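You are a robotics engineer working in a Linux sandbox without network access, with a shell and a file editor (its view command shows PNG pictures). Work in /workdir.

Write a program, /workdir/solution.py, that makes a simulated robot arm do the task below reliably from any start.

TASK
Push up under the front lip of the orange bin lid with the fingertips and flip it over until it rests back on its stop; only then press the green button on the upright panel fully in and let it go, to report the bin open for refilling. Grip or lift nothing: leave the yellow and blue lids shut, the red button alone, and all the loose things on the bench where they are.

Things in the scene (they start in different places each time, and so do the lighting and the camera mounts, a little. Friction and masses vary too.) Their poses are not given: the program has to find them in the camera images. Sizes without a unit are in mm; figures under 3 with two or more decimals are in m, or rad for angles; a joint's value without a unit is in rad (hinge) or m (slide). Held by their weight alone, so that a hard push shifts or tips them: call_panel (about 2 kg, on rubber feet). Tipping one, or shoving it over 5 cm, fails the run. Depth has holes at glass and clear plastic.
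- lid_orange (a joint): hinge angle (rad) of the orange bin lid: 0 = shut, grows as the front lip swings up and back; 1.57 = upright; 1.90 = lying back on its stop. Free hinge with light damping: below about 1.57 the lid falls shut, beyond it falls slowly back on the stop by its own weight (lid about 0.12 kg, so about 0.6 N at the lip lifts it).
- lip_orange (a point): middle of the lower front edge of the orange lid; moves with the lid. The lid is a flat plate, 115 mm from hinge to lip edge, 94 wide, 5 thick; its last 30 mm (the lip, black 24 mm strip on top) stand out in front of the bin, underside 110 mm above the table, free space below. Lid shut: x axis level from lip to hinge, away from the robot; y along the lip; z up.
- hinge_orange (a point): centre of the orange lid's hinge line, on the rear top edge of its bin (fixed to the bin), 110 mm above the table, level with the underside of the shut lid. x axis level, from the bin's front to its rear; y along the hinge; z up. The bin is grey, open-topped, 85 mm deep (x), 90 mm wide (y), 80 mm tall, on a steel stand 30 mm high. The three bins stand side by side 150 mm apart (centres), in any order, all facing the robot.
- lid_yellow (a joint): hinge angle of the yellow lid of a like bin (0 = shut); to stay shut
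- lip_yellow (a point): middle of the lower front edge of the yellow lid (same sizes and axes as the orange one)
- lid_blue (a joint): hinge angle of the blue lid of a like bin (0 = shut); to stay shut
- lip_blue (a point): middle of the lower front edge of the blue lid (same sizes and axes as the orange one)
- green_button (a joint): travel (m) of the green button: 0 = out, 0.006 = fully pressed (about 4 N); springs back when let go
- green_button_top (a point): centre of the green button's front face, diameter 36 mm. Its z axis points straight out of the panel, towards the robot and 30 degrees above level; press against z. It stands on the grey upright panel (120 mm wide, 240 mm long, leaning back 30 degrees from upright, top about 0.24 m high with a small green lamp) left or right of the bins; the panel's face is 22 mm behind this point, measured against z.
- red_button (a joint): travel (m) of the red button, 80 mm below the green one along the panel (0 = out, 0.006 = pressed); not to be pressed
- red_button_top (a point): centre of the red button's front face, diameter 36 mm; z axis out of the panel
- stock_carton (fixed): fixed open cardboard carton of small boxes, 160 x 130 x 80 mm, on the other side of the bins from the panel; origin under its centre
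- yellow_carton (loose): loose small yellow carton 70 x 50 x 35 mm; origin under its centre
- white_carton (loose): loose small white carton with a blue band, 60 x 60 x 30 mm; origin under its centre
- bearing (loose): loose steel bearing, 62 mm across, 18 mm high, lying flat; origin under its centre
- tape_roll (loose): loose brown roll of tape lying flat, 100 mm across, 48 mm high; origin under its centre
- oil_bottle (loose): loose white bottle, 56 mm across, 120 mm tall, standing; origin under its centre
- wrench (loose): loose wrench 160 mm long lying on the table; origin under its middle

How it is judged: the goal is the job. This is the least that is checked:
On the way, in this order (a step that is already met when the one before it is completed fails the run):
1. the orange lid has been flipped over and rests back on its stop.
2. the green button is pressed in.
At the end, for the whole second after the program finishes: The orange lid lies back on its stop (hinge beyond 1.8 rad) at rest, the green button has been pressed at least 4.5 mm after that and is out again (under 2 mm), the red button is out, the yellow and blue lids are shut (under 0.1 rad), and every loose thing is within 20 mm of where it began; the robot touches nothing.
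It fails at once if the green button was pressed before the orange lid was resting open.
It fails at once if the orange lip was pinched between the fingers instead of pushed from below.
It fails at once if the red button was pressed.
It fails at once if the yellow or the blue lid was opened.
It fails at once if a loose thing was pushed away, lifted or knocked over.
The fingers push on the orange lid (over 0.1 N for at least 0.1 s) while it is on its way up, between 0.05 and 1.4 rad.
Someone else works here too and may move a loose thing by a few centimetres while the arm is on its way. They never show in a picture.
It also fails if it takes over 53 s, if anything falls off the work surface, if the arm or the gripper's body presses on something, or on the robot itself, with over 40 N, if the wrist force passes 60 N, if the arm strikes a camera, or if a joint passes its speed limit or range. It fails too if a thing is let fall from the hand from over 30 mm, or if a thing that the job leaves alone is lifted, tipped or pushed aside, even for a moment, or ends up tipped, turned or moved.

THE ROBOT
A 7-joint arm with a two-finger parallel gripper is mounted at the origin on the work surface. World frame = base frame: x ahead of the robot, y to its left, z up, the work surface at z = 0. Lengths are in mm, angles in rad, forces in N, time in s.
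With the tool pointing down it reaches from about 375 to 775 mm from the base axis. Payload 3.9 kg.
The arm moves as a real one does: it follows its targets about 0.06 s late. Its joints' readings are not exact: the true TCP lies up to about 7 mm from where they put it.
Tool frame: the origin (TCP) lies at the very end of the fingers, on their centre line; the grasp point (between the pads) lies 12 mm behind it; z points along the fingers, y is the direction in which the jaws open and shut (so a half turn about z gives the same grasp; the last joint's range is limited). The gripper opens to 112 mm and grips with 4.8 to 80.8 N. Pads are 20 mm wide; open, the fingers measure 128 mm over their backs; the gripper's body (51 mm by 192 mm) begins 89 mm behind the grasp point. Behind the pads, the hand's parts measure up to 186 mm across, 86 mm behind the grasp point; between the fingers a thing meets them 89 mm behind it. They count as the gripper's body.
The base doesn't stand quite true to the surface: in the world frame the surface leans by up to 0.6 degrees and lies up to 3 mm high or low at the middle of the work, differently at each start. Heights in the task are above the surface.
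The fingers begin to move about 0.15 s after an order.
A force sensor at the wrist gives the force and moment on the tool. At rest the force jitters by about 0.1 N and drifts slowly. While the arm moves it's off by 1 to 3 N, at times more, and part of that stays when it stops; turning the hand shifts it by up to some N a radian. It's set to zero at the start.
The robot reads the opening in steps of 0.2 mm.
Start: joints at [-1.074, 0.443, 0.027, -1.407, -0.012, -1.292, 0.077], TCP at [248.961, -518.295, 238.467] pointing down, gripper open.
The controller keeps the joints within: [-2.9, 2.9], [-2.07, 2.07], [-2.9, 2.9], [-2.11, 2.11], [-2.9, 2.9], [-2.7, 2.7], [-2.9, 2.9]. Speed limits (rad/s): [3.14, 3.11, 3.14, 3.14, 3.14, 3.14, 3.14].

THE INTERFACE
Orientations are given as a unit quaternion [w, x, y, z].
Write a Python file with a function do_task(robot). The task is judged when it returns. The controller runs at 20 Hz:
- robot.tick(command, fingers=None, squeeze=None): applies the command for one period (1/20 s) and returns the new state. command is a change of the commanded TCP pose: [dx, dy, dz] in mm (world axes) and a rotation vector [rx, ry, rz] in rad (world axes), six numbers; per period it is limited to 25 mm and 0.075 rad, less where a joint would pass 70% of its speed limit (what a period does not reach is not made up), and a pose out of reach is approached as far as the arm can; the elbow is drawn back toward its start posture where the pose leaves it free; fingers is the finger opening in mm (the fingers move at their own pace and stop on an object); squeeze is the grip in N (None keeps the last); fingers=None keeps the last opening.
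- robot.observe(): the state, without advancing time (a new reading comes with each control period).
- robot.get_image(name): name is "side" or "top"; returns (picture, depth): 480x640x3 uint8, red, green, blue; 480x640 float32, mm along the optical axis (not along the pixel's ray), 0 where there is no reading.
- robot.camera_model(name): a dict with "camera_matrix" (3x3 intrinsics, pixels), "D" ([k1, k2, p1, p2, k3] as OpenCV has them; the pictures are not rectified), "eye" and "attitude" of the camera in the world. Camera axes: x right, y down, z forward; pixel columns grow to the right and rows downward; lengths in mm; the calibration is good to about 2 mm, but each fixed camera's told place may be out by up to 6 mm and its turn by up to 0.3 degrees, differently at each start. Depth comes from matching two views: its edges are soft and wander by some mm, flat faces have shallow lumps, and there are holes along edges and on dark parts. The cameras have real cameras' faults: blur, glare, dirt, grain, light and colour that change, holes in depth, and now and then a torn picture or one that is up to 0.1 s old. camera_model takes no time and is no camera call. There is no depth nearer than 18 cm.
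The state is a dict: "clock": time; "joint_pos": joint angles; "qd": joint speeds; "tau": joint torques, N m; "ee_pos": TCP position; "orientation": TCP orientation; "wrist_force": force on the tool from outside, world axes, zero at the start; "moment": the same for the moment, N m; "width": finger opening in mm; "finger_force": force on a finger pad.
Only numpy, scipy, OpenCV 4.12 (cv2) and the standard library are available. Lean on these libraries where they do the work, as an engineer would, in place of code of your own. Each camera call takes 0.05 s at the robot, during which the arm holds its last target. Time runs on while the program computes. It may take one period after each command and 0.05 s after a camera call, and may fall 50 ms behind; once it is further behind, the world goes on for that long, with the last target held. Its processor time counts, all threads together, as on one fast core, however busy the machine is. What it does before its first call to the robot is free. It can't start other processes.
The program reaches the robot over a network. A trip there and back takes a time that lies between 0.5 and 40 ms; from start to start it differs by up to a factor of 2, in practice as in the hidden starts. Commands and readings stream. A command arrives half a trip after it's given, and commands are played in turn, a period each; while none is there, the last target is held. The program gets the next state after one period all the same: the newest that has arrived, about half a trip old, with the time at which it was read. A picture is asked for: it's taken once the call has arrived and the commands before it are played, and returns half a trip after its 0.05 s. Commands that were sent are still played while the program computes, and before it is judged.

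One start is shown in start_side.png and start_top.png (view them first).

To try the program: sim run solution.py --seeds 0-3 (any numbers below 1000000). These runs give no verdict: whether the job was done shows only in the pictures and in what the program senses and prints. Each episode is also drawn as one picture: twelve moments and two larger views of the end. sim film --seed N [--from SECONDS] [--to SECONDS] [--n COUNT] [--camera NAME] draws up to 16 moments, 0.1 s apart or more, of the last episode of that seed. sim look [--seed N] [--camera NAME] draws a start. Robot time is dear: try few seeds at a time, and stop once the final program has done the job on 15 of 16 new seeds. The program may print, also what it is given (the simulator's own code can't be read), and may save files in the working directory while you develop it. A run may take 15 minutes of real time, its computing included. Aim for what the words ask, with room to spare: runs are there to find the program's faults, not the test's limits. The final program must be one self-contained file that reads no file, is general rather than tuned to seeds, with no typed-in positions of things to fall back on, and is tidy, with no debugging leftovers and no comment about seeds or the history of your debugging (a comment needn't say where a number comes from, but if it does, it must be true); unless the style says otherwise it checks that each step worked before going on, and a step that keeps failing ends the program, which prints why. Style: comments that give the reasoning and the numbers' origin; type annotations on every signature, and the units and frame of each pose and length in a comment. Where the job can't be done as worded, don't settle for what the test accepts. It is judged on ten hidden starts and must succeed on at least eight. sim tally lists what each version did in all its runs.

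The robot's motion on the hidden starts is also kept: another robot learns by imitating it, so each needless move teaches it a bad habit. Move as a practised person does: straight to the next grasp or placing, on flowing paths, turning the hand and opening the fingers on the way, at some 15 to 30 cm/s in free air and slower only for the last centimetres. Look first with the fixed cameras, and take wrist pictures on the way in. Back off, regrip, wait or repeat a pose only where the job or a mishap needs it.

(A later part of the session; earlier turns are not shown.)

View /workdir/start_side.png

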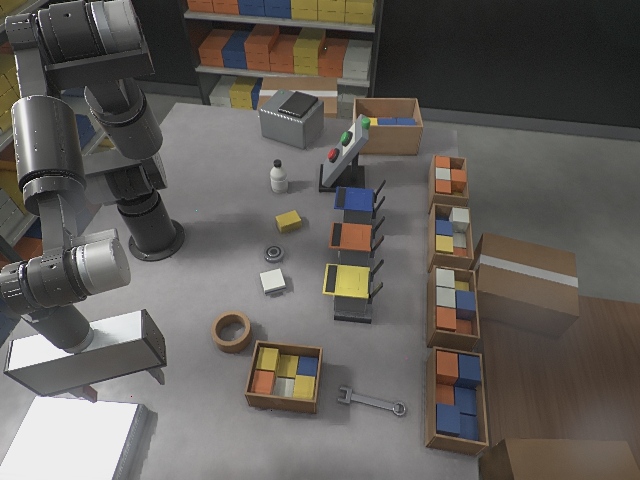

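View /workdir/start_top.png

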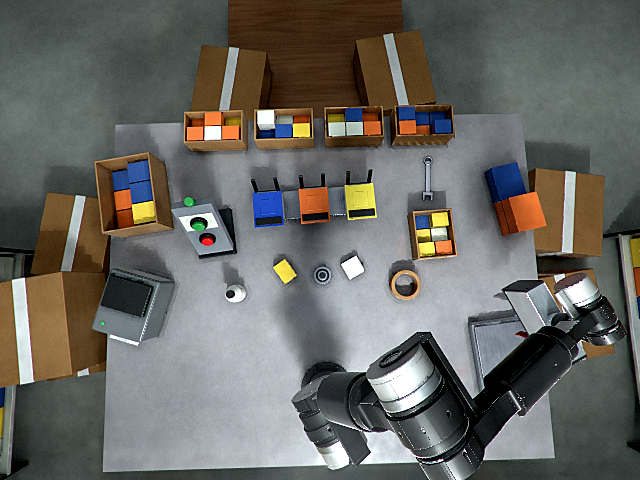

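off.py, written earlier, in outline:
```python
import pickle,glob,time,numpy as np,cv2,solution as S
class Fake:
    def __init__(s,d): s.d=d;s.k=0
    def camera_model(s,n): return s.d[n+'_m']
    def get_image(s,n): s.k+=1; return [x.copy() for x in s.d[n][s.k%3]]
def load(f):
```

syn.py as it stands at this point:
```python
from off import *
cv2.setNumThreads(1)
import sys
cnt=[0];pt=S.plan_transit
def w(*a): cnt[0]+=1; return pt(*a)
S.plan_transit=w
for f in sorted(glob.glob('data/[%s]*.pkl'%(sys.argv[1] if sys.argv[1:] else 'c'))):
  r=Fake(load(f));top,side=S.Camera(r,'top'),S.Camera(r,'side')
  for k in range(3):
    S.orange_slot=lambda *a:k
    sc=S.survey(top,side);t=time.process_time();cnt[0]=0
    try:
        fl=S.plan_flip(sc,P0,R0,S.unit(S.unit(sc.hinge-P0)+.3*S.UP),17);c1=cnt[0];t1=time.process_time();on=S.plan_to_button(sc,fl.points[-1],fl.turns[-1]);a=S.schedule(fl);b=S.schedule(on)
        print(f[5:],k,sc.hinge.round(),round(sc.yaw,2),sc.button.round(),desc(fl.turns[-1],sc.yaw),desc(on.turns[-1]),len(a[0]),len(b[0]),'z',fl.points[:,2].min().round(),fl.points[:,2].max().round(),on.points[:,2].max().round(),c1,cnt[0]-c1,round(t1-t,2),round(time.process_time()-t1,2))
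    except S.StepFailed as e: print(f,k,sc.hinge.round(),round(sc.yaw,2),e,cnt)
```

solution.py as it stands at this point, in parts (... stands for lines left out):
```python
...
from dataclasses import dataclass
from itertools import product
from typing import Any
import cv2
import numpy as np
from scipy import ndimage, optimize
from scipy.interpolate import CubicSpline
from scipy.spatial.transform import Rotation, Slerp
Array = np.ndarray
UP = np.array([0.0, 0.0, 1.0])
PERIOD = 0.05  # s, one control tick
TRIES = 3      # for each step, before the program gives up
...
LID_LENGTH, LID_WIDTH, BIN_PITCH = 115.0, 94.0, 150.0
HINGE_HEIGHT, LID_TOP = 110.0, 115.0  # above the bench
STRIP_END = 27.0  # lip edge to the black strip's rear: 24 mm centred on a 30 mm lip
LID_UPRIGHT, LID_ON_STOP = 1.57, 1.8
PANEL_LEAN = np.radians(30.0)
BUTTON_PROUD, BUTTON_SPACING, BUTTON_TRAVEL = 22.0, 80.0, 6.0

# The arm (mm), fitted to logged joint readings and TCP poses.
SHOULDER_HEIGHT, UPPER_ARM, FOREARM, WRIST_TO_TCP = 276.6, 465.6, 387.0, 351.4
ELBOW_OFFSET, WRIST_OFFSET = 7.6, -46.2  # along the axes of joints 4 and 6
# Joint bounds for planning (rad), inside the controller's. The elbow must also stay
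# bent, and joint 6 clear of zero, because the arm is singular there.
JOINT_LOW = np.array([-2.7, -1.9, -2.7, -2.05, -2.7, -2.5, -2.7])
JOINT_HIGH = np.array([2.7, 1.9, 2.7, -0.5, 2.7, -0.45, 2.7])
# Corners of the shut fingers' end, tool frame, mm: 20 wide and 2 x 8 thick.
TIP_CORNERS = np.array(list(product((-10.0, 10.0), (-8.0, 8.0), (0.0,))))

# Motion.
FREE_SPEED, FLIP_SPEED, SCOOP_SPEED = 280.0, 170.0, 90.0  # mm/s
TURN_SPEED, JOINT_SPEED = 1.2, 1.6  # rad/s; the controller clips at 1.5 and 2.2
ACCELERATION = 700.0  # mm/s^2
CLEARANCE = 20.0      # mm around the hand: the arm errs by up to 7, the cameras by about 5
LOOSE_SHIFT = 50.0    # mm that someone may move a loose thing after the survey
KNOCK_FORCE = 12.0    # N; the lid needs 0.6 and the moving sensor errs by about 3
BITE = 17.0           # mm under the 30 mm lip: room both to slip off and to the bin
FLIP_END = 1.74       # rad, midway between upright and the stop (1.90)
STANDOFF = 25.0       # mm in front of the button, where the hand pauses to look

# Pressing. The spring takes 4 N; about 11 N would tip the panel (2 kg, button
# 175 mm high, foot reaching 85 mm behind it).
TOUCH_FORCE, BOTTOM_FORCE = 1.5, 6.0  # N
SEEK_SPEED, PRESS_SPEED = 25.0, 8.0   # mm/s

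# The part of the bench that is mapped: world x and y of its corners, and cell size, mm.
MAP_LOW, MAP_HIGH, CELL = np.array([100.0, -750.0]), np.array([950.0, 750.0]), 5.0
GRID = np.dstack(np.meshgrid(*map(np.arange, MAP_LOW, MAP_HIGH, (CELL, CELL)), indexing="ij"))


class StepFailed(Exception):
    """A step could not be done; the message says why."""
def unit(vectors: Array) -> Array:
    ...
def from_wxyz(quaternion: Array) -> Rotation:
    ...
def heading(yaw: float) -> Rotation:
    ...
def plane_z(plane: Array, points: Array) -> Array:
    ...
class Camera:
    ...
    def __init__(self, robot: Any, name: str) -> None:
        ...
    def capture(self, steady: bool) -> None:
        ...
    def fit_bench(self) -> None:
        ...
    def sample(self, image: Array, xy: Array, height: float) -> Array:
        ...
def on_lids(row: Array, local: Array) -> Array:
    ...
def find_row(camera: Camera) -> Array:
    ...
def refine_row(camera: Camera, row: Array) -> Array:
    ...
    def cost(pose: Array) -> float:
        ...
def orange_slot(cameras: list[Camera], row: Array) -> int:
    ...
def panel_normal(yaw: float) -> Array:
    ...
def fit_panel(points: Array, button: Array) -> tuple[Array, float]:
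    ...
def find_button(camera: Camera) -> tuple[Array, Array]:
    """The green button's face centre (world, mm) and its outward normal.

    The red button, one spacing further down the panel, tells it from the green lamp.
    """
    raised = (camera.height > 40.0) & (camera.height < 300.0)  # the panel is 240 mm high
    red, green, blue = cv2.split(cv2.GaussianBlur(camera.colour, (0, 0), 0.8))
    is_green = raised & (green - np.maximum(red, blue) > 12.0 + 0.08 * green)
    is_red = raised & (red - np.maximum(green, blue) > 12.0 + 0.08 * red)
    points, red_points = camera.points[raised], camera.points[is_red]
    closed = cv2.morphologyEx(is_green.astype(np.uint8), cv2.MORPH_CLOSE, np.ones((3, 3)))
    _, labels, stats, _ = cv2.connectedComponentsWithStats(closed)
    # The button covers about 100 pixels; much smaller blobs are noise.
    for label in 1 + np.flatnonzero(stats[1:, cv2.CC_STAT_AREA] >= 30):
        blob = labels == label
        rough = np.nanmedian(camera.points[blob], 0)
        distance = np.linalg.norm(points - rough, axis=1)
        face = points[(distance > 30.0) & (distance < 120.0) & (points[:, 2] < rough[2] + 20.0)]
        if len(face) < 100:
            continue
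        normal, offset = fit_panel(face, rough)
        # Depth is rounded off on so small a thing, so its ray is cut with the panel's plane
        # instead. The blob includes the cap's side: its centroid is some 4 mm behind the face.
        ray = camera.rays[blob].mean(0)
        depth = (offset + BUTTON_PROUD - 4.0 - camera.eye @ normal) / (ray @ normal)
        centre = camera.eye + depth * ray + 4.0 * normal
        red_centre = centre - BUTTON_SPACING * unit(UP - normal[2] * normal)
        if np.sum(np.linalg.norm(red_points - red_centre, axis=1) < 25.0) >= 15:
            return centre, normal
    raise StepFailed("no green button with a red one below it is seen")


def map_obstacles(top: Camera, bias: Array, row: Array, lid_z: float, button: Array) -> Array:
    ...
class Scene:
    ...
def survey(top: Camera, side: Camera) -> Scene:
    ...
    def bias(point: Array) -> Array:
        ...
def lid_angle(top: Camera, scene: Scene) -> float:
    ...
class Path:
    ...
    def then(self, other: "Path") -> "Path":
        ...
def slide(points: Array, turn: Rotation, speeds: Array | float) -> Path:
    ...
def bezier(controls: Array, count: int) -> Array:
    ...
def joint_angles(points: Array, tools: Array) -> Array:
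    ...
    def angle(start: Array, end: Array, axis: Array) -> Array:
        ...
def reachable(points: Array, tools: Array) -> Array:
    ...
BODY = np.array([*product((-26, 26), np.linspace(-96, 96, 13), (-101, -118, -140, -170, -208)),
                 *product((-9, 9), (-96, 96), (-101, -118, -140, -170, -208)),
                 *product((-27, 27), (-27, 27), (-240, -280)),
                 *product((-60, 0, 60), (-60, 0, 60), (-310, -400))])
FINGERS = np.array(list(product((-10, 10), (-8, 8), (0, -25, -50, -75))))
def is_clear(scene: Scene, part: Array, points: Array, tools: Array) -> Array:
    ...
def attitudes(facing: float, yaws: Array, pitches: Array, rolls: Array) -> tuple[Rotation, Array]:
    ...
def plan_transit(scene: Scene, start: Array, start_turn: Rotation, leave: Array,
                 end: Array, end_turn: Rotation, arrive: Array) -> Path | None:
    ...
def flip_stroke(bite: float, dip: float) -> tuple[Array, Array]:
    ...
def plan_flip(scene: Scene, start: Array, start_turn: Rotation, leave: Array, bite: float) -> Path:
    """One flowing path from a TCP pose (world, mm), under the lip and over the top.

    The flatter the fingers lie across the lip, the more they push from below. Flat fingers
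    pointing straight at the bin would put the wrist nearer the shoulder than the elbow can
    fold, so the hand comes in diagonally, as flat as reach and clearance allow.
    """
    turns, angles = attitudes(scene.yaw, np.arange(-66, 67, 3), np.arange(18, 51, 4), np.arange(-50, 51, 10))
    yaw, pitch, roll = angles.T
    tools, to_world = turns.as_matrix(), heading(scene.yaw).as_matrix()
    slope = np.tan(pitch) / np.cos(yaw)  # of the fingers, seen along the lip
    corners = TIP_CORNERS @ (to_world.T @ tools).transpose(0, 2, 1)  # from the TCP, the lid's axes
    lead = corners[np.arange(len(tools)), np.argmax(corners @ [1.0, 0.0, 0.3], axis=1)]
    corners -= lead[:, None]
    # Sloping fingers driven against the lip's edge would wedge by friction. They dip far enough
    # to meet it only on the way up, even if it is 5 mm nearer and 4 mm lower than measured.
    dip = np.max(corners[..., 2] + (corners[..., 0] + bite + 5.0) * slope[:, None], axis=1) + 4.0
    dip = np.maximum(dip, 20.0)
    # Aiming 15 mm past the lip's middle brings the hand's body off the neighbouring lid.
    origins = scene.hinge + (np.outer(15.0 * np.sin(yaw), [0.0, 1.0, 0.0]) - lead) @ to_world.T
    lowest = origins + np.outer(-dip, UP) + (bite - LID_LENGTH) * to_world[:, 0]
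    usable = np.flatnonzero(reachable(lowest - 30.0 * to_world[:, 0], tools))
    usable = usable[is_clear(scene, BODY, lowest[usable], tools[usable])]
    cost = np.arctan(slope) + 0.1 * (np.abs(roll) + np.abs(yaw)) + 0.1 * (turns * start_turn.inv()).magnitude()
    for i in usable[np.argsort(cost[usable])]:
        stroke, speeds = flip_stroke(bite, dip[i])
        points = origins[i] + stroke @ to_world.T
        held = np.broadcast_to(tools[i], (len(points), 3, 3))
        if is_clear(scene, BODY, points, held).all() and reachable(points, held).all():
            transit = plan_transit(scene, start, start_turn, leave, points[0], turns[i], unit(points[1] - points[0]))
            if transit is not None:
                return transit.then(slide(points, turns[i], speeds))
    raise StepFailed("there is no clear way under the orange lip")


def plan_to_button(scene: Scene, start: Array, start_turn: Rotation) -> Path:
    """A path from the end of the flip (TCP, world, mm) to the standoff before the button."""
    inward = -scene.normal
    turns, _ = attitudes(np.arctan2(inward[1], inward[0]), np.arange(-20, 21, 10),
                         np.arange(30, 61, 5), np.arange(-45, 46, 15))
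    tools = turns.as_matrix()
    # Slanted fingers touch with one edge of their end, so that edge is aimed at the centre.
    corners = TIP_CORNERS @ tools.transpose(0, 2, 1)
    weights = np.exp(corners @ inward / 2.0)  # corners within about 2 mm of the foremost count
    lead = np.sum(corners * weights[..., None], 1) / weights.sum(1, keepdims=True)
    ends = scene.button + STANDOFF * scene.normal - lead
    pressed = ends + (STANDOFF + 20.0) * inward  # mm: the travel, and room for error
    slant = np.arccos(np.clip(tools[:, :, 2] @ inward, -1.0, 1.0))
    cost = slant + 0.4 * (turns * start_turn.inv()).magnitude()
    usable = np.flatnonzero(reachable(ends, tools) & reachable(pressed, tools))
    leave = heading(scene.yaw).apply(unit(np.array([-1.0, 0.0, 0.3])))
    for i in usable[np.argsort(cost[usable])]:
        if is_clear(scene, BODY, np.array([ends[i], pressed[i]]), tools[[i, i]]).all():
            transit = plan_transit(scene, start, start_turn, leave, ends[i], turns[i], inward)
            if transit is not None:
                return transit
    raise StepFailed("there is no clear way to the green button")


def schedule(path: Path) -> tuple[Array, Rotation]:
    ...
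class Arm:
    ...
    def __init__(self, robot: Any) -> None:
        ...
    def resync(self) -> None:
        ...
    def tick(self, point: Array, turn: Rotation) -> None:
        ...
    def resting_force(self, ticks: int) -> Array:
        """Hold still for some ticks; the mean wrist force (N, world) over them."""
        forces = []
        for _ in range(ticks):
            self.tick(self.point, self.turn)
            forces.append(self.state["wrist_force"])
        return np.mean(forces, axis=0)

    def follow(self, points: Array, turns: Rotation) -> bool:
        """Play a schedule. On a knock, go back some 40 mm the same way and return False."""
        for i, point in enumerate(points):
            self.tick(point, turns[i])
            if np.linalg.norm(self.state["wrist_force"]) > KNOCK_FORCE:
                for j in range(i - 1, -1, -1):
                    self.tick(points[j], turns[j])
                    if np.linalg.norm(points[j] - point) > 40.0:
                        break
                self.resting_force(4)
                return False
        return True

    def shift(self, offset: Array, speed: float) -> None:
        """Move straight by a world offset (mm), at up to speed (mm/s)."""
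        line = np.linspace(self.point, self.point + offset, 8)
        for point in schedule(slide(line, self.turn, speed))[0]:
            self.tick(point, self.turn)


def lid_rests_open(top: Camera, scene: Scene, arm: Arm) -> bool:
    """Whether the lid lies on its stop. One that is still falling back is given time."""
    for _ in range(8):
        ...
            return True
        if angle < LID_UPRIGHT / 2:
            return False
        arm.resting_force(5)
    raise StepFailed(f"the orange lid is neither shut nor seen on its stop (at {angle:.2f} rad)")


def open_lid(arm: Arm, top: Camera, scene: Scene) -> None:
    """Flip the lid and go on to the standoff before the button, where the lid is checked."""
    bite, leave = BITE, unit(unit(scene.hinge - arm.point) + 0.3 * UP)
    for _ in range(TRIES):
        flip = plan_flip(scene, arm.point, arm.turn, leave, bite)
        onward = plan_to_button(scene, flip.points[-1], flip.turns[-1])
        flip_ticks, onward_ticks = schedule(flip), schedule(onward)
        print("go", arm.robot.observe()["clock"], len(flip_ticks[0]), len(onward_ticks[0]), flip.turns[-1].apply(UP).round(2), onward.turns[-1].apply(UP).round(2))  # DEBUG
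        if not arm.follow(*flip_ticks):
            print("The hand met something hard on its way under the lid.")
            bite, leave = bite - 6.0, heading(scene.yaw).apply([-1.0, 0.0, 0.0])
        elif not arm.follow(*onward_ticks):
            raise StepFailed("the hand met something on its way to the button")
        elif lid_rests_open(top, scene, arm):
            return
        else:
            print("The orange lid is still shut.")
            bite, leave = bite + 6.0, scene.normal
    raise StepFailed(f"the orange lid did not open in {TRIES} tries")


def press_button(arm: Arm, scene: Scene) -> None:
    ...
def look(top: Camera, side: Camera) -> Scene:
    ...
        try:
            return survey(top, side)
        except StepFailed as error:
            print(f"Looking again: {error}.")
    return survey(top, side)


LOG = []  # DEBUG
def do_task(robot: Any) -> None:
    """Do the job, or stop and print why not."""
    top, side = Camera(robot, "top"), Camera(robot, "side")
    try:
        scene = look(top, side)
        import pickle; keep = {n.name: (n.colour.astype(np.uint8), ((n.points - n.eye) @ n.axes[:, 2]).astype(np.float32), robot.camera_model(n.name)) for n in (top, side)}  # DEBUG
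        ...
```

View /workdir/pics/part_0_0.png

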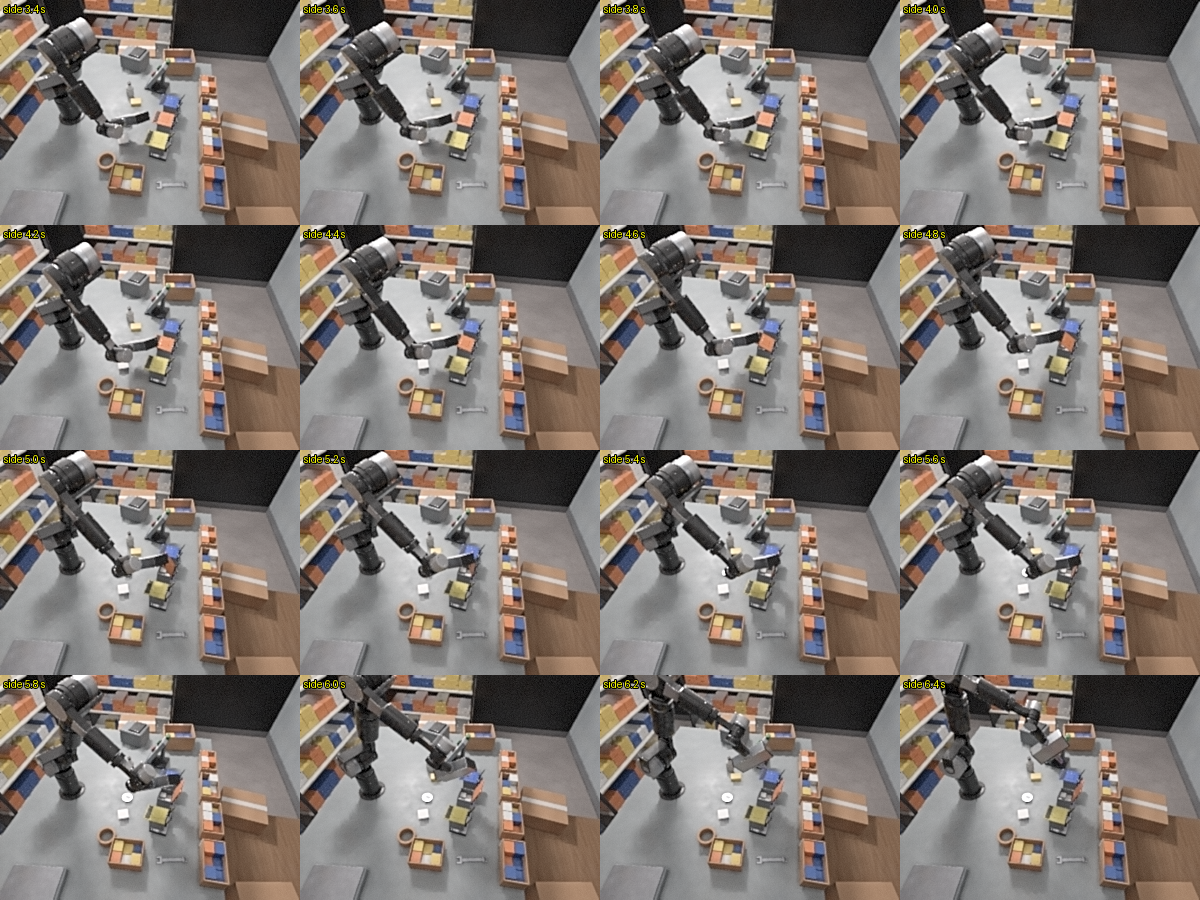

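```bash
cd /workdir; cat > ns.py <<'E'
import pickle,glob,numpy as np,solution as S
from scipy.spatial.transform import Rotation as R
np.set_printoptions(linewidth=200,suppress=True,precision=2)
AX=np.array([[0,0,1],[0,1,0],[0,0,1],[0,-1,0],[0,0,1],[0,-1,0],[0,0,1.]]);LK=np.array([[0,76.4,276.6],[0,0,465.6],[0,-68.8,0],[0,0,387],[0,-46.2,0],[0,0,351.4],[0,0,0]])
def fk(q):
    M=np.eye(3);p=np.zeros(3);o=[];a=[]
    for i in range(7):
        o.append(p);a.append(M@AX[i]);M=M@R.from_rotvec(AX[i]*q[i]).as_matrix();p=p+M@LK[i]
    return p,M@np.diag([-1,-1,1.]),np.vstack([np.cross(a,p-np.array(o)).T/1000,np.array(a).T])
if __name__=='__main__':
  X=[];Y=[]
  for f in sorted(glob.glob('data/r*.pkl')):
    L=pickle.load(open(f,'rb'))[1];Q=np.array([s['joint_pos'] for _,s in L]);P=np.array([s['ee_pos'] for _,s in L]);T=np.array([S.from_wxyz(s['orientation']).as_matrix() for _,s in L])
    M=S.joint_angles(P,T);print(f,(Q-M).min(0),(Q-M).max(0),Q.min(0),Q.max(0),M[:,3].min())
    for i in range(3,len(Q)-3):
        n=np.linalg.svd(fk(Q[i])[2])[2][-1];n*=np.sign(n[2]);X.append(n*(Q[0]-Q[i]));Y.append(n@(Q[i+3]-Q[i-3])/6)
  X=np.array(X);Y=np.array(Y);c=np.linalg.lstsq(X,Y)[0];print((c*100),Y.std()*100,(Y-X@c).std()*100)
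E
python3 ns.py
```

```text
data/r359790.pkl [-0.24 -0.04 -0.07 -0.05 -0.11 -0.06 -0.01] [0.05 0.01 0.33 0.01 0.02 0.21 0.05] [-1.11  0.04 -0.07 -2.09 -1.22 -1.39  0.08] [ 1.16  0.87  0.33 -1.41  1.49 -0.51  2.66] -2.040961881751593
data/r366891.pkl [-0.22 -0.03 -0.29 -0.06 -0.13  0.   -0.05] [0.22 0.07 0.3  0.05 0.11 0.18 0.06] [-1.07  0.17 -0.29 -2.08 -1.25 -1.32 -0.22] [ 1.34  0.76  0.3  -1.41  1.29 -0.47  2.56] -2.032346818172227
[-0.87 13.86  0.94  6.06  1.57  0.48 -3.26] 0.46204676891407737 0.19155448281251425
```

```bash
cd /workdir; cat > edl.py <<'E'
s=open('solution.py').read()
def rep(a,b):
    global s
    assert s.count(a)==1,a
    s=s.replace(a,b)
def between(a,b,new):
    global s
    i=s.index(a);j=s.index(b,i);s=s[:i]+new+s[j:]
def save(): open('solution.py','w').write(s)
E
cat > ed.py <<'E'
from edl import *
between("# Joint bounds","# Corners of",'''# Joint bounds for planning (rad), inside the controller's by more than joint_angles errs
# (0.06 at the elbow). The arm is singular with the elbow straight or joint 6 at zero.
JOINT_LOW = np.array([-2.6, -1.9, -2.6, -2.02, -2.6, -2.5, -2.7])
JOINT_HIGH = np.array([2.6, 1.9, 2.6, -0.5, 2.6, -0.5, 2.7])
''')
rep("STANDOFF = 25.0 ","STANDOFF = 20.0 ")
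rep("BITE = 17.0 ","STRAY = 20.0          # mm off the path; at full speed the arm follows to within 8\nBITE = 17.0 ")
between("# Pressing.","# The part of",'''# Pressing. The spring gives about 1.5 N at first touch and 4 N at the end. From about 10 N
# the panel rocks, and the force then rises by over 10 N a mm, so the end is met at a creep.
TOUCH_FORCE, FIRM_FORCE, BOTTOM_FORCE = 1.1, 3.0, 5.8  # N
SEEK_SPEED, PRESS_SPEED, CREEP_SPEED = 25.0, 10.0, 3.0  # mm/s

''')
rep("some 4 mm behind the face","some 2 mm behind the face")
rep("BUTTON_PROUD - 4.0","BUTTON_PROUD - 2.0")
rep("ray + 4.0 * normal","ray + 2.0 * normal")
rep("offset + BUTTON_PROUD - 2.0","offset + BUTTON_PROUD - 4.0")
rep("some 2 mm behind the face","some 4 mm behind the face")
rep("ray + 2.0 * normal","ray + 4.0 * normal")
rep("np.arange(18, 51, 4)","np.arange(18, 67, 4)")
rep("    usable = np.flatnonzero(reachable(lowest - 30.0 * to_world[:, 0], tools))\n","    usable = np.flatnonzero(dip < 65.0)  # deeper, the fingertips would near the bins' stand\n    usable = usable[reachable(lowest[usable] - 30.0 * to_world[:, 0], tools[usable])]\n")
rep("    usable = np.flatnonzero(reachable(ends, tools) & reachable(pressed, tools))\n",'''    # The short way round is no good where it would wind joint 7 through its limit.
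    spin = joint_angles(ends, tools)[:, 6] - joint_angles(start[None], start_turn.as_matrix()[None])[0, 6]
    cost += 0.15 * np.abs(spin)
    usable = np.flatnonzero(reachable(ends, tools) & reachable(pressed, tools))
''')
between("    def follow(","    def shift(",'''    def follow(self, points: Array, turns: Rotation) -> bool:
        """Play a schedule. If the hand knocks or strays, go back 40 mm and return False."""
        for i, point in enumerate(points):
            self.tick(point, turns[i])
            off_path = np.linalg.norm(points[max(i - 8, 0):i + 1] - self.state["ee_pos"], axis=1).min()
            force = np.linalg.norm(self.state["wrist_force"])
            if force > KNOCK_FORCE or off_path > STRAY:
                print(f"Backing off: {force:.0f} N on the hand, {off_path:.0f} mm off its path.")
                for j in range(i - 1, -1, -1):
                    self.tick(points[j], turns[j])
                    if np.linalg.norm(points[j] - point) > 40.0:
                        break
                self.resting_force(8)
                self.resync()
                return False
        return True

''')
between("def open_lid(","def look(",'''def go_to_button(arm: Arm, scene: Scene, ticks: tuple[Array, Rotation]) -> None:
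    """Play the schedule that leads to the standoff, planning afresh after a mishap."""
    for _ in range(TRIES):
        if arm.follow(*ticks):
            return
        ticks = schedule(plan_to_button(scene, arm.point, arm.turn))
    raise StepFailed(f"the hand did not get to the button in {TRIES} tries")


def open_lid(arm: Arm, top: Camera, scene: Scene) -> None:
    """Flip the lid and go on to the standoff before the button, where the lid is checked."""
    bite, leave = BITE, unit(unit(scene.hinge - arm.point) + 0.3 * UP)
    for _ in range(TRIES):
        # Both moves are planned beforehand, so that no pause falls between them.
        flip = plan_flip(scene, arm.point, arm.turn, leave, bite)
        onward = plan_to_button(scene, flip.points[-1], flip.turns[-1])
        flip_ticks, onward_ticks = schedule(flip), schedule(onward)
        print("go", arm.robot.observe()["clock"], len(flip_ticks[0]), len(onward_ticks[0]), flip.turns[-1].apply(UP).round(2), onward.turns[-1].apply(UP).round(2))  # DEBUG
        if not arm.follow(*flip_ticks):
            # The likeliest thing to have been met is the bin's front: reach in less far.
            bite, leave = bite - 6.0, heading(scene.yaw).apply([-1.0, 0.0, 0.0])
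            continue
        go_to_button(arm, scene, onward_ticks)
        if lid_rests_open(top, scene, arm):
            return
        print("The orange lid is still shut: reaching further under the lip.")
        bite, leave = bite + 6.0, scene.normal
    raise StepFailed(f"the orange lid did not open in {TRIES} tries")


def push_in(arm: Arm, normal: Array, rest: Array) -> bool:
    """Push against a world normal until it goes no further; whether it gave as a button does.

    `rest` is the wrist force (N, world) with nothing touched.
    """
    home, depth = arm.point, 0.0  # depth: commanded mm from home
    free = [rest @ normal] * 3    # N; the sensor's offset shifts once the arm moves
    touched = firm = 0.0          # actual mm from home at which the force was last below each level
    speed = SEEK_SPEED
    while depth < STANDOFF + BUTTON_TRAVEL + 14.0:  # the panel's face would be at 22
        depth += PERIOD * speed
        arm.tick(home - depth * normal, arm.turn)
        reached = (home - arm.state["ee_pos"]) @ normal
        reading = arm.state["wrist_force"] @ normal
        force = reading - np.median(free)
        TR.append((round(float(reached), 1), round(float(force), 1)))  # DEBUG
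        if force < FIRM_FORCE:
            firm = reached
        if force < TOUCH_FORCE:
            touched, speed = reached, SEEK_SPEED
            free.append(reading)
        elif force > BOTTOM_FORCE or reached - firm > BUTTON_TRAVEL:
            # The second case is a panel that gives way before BOTTOM_FORCE is reached.
            return reached - touched > 0.75 * BUTTON_TRAVEL
        else:
            speed = PRESS_SPEED if depth - touched < BUTTON_TRAVEL - 0.5 else CREEP_SPEED
    return False


def press_button(arm: Arm, scene: Scene) -> None:
    """From the standoff, press the button to its end by feel, let go and back off."""
    home = arm.point
    for _ in range(TRIES):
        rest = arm.resting_force(2)
        pressed = push_in(arm, scene.normal, rest)
        arm.shift(home - arm.point, FLIP_SPEED)
        print(" ".join("%g:%g" % t for t in TR if t[1] > 0.9 or t[0] > 16)); TR.clear()  # DEBUG
        if np.linalg.norm(arm.resting_force(3) - rest) > BOTTOM_FORCE:
            raise StepFailed("the hand still touches something after backing off the button")
        if pressed:
            return
        print("The button's full travel was not felt.")
    raise StepFailed(f"the green button did not go in, in {TRIES} tries")


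''')
rep("LOG = []  # DEBUG","LOG = []; TR = []  # DEBUG")
save()
E
python3 ed.py; cat > st.py <<'E'
from off import *
import sys,types
cv2.setNumThreads(1)
rng=np.random.default_rng(int(sys.argv[1]));U=rng.uniform
cnt=[0];pt=S.plan_transit
def w(*a): cnt[0]+=1; return pt(*a)
S.plan_transit=w
G=S.GRID;res=[]
def loc(c,yaw): return np.moveaxis((G-c)@S.heading(yaw).as_matrix()[:2,:2],2,0)
for n in range(int(sys.argv[2])):
    row=np.array([U(565,635),U(-50,55),U(-.2,.2)]);sd=rng.choice([-1,1]);k=rng.integers(3)
    b=np.array([U(480,545),sd*U(360,415),192]);py=U(-.28,.28);H=np.zeros(G.shape[:2])+4
    x,y=loc(b[:2],py);H=np.maximum(H,np.where((abs(y)<63)&(x<75),np.minimum(150+1.73*x+4,np.where(abs(y)<15,258,235)),0));H[(abs(y)<22)&(abs(x)<12)]=205
    x,y=loc([U(500,560),-sd*U(360,410)],U(-.2,.2));H[(abs(x)<82)&(abs(y)<68)]=84
    for c,r,h in (([U(325,385),U(205,290)],31,122),([U(370,435),U(100,180)],42,39),([U(370,440),U(-30,50)],33,22),([U(370,440),U(-170,-70)],42,34),([U(320,380),U(-340,-270)],53,52),([330,600],110,160),([640,600],110,140)):
        m=np.linalg.norm(G-c,axis=2)<r;H[m]=np.maximum(H[m],h)
    x,y=loc(row[:2],row[2])
    for o in(-186,-114,-36,36,114,186): m=(abs(y-o)<8)&(x>57)&(x<100);H[m]=np.minimum(110+(x[m]-57)*2.5,185)
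    top=types.SimpleNamespace(height=H,points=np.dstack([G,H]))
    sc=S.Scene(np.r_[S.on_lids(row,np.array([[57.5,0]]))[k,0],110],row[2],b,S.panel_normal(py),S.map_obstacles(top,np.zeros(3),row,115,b),np.zeros(3))
    t=time.process_time();cnt[0]=0;tag=f"{n} k{k} {sc.hinge.round()} {sc.yaw:.2f} {b.round()} {py:.2f}"
    try:
        fl=S.plan_flip(sc,P0,R0,S.unit(S.unit(sc.hinge-P0)+.3*S.UP),17);c1=cnt[0];on=S.plan_to_button(sc,fl.points[-1],fl.turns[-1]);a=S.schedule(fl);bb=S.schedule(on);t=time.process_time()-t
        d=desc(fl.turns[-1],sc.yaw);res.append([k,d[3],t,len(a[0]),len(bb[0]),np.degrees(np.arccos(on.turns[-1].apply(S.UP)@-sc.normal)),on.points[:,2].max()])
        if t>.8 or d[3]>66: print(tag,d,desc(on.turns[-1]),c1,cnt[0]-c1,round(t,2))
    except S.StepFailed as e: print('FAIL',tag,e,cnt)
res=np.array(res);np.set_printoptions(suppress=True)
for k in range(3): print(k,np.percentile(res[res[:,0]==k],[50,90,100],axis=0).round(1))
E
export OMP_NUM_THREADS=1 OPENBLAS_NUM_THREADS=1; python3 syn.py;  python3 st.py 0 150
```

```text
c358333.pkl 0 [ 634. -173.  109.] -0.12 [ 524. -365.  189.] [ 48.  26. -30.  36.] [  4.  30. -30.  30.] 79 28 z 77.0 238.0 211.0 2 1 0.07 0.01
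c358333.pkl 1 [652. -24. 110.] -0.12 [ 524. -365.  189.] [ 66.  30. -40.  55.] [  4.  35. -45.  35.] 93 38 z 75.0 238.0 214.0 1 1 0.06 0.01
c358333.pkl 2 [671. 125. 112.] -0.12 [ 524. -365.  189.] [-48.  34.   0.  45.] [ -6.  40. -45.  40.] 107 59 z 76.0 335.0 208.0 1 1 0.07 0.02
c359790.pkl 0 [678. -94. 107.] 0.14 [494. 376. 192.] [ 33.  18. -10.  21.] [-17.  35. -15.  36.] 83 54 z 75.0 238.0 210.0 2 127 0.08 0.56
c359790.pkl 1 [658.  54. 107.] 0.14 [494. 376. 192.] [ 54.  22. -40.  35.] [-17.  35. -15.  36.] 93 46 z 80.0 238.0 253.0 1 44 0.06 0.2
c359790.pkl 2 [638. 203. 108.] 0.14 [494. 376. 192.] [ 63.  50. -30.  69.] [-17.  35. -15.  36.] 113 40 z 37.0 239.0 249.0 1 1 0.06 0.01
c360861.pkl 0 [ 641. -177.  109.] 0.02 [530. 395. 190.] [ 33.  18. -10.  21.] [-14.  30.  -0.  31.] 77 59 z 77.0 238.0 211.0 1 179 0.07 0.79
c360861.pkl 1 [638. -27. 109.] 0.02 [530. 395. 190.] [ 57.  26. -40.  42.] [-14.  30.  -0.  31.] 90 48 z 79.0 238.0 255.0 1 47 0.06 0.21
c360861.pkl 2 [634. 123. 109.] 0.02 [530. 395. 190.] [-66.  42.   0.  66.] [-14.  30.  15.  31.] 110 33 z 48.0 324.0 212.0 18 1 0.18 0.02
c366891.pkl 0 [ 643. -178.  110.] -0.15 [522. 372. 199.] [ 45.  18. -10.  25.] [-15.  30.   0.  31.] 79 58 z 78.0 238.0 218.0 1 150 0.06 0.63
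c366891.pkl 1 [665. -30. 111.] -0.15 [522. 372. 199.] [ 66.  26. -40.  50.] [-15.  30.   0.  31.] 93 48 z 79.0 238.0 261.0 2 38 0.06 0.17
c366891.pkl 2 [687. 119. 112.] -0.15 [522. 372. 199.] [-39.  58. -20.  64.] [-15.  30.   0.  31.] 107 35 z 55.0 240.0 257.0 1 1 0.07 0.02
FAIL 36 k1 [631.   9. 110.] -0.09 [491. 402. 192.] 0.20 there is no clear way under the orange lip [0]
40 k2 [700. 157. 110.] -0.12 [529. 364. 192.] -0.07 [-21.  66. -40.  67.] [-14.  35. -15.  36.] 1 1 0.09
FAIL 44 k2 [661. 178. 110.] 0.07 [518. 388. 192.] 0.01 there is no clear way under the orange lip [0]
FAIL 50 k1 [623.  37. 110.] -0.00 [ 519. -407.  192.] -0.12 there is no clear way under the orange lip [0]
FAIL 52 k1 [625. -40. 110.] -0.16 [524. 392. 192.] 0.09 there is no clear way under the orange lip [0]
FAIL 57 k2 [604. 120. 110.] 0.13 [544. 402. 192.] 0.05 there is no clear way under the orange lip [0]
64 k2 [687. 167. 110.] -0.12 [501. 392. 192.] -0.22 [-21.  66.  50.  67.] [-13.  45.  45.  46.] 1 1 0.09
FAIL 67 k2 [646. 116. 110.] -0.04 [481. 368. 192.] 0.17 there is no clear way under the orange lip [0]
FAIL 69 k2 [617. 155. 110.] 0.09 [ 535. -413.  192.] -0.03 there is no clear way under the orange lip [0]
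FAIL 79 k1 [628.  54. 110.] 0.03 [535. 387. 192.] 0.19 there is no clear way under the orange lip [0]
FAIL 87 k1 [642.  31. 110.] -0.07 [538. 410. 192.] 0.04 there is no clear way under the orange lip [0]
FAIL 90 k1 [626.  -2. 110.] -0.19 [507. 365. 192.] -0.23 there is no clear way under the orange lip [0]
FAIL 94 k1 [629.  38. 110.] -0.03 [490. 382. 192.] -0.00 there is no clear way under the orange lip [0]
FAIL 96 k1 [624.  49. 110.] -0.08 [ 515. -376.  192.] -0.16 there is no clear way under the orange lip [0]
FAIL 102 k1 [636. -21. 110.] -0.13 [ 504. -362.  192.] -0.16 there is no clear way under the orange lip [0]
FAIL 103 k1 [633.  -8. 110.] -0.14 [ 510. -415.  192.] -0.19 there is no clear way under the orange lip [0]
FAIL 109 k2 [628. 201. 110.] -0.02 [ 491. -411.  192.] 0.15 there is no clear way under the orange lip [0]
111 k2 [666. 120. 110.] -0.03 [ 519. -377.  192.] -0.23 [-54.  54.   0.  67.] [ -3.  40. -45.  40.] 2 1 0.09
FAIL 112 k2 [617. 169. 110.] 0.14 [ 488. -388.  192.] -0.02 there is no clear way under the orange lip [0]
FAIL 114 k2 [659. 182. 110.] 0.03 [ 518. -383.  192.] -0.11 there is no clear way under the orange lip [0]
FAIL 120 k2 [644. 118. 110.] 0.04 [ 496. -412.  192.] 0.01 there is no clear way under the orange lip [0]
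FAIL 122 k2 [621. 126. 110.] 0.14 [515. 406. 192.] -0.14 there is no clear way under the orange lip [4]
FAIL 131 k2 [629. 169. 110.] 0.09 [539. 386. 192.] 0.12 there is no clear way under the orange lip [0]
FAIL 133 k1 [670.  38. 110.] -0.17 [ 515. -406.  192.] -0.01 there is no clear way under the orange lip [0]
FAIL 147 k2 [640. 172. 110.] -0.01 [ 527. -402.  192.] -0.10 there is no clear way under the orange lip [0]
0 [[  0.   29.    0.3  80.   52.    nan 246.7]
 [  0.   38.6   0.7  83.   56.6   nan 250.6]
 [  0.   65.    0.7  89.   61.    nan 263.7]]
1 [[  1.   47.    0.1  92.   43.    nan 250.1]
 [  1.   55.    0.2  95.9  47.3   nan 256.2]
 [  1.   66.    0.3 103.   48.    nan 257.1]]
2 [[  2.   57.    0.1 106.   52.    nan 250.5]
 [  2.   65.2   0.1 109.6  62.    nan 259.7]
 [  2.   67.    0.1 112.   66.    nan 301.4]]
/workdir/st.py:24: RuntimeWarning: invalid value encountered in arccos
  d=desc(fl.turns[-1],sc.yaw);res.append([k,d[3],t,len(a[0]),len(bb[0]),np.degrees(np.arccos(on.turns[-1].apply(S.UP)@-sc.normal)),on.points[:,2].max()])
```

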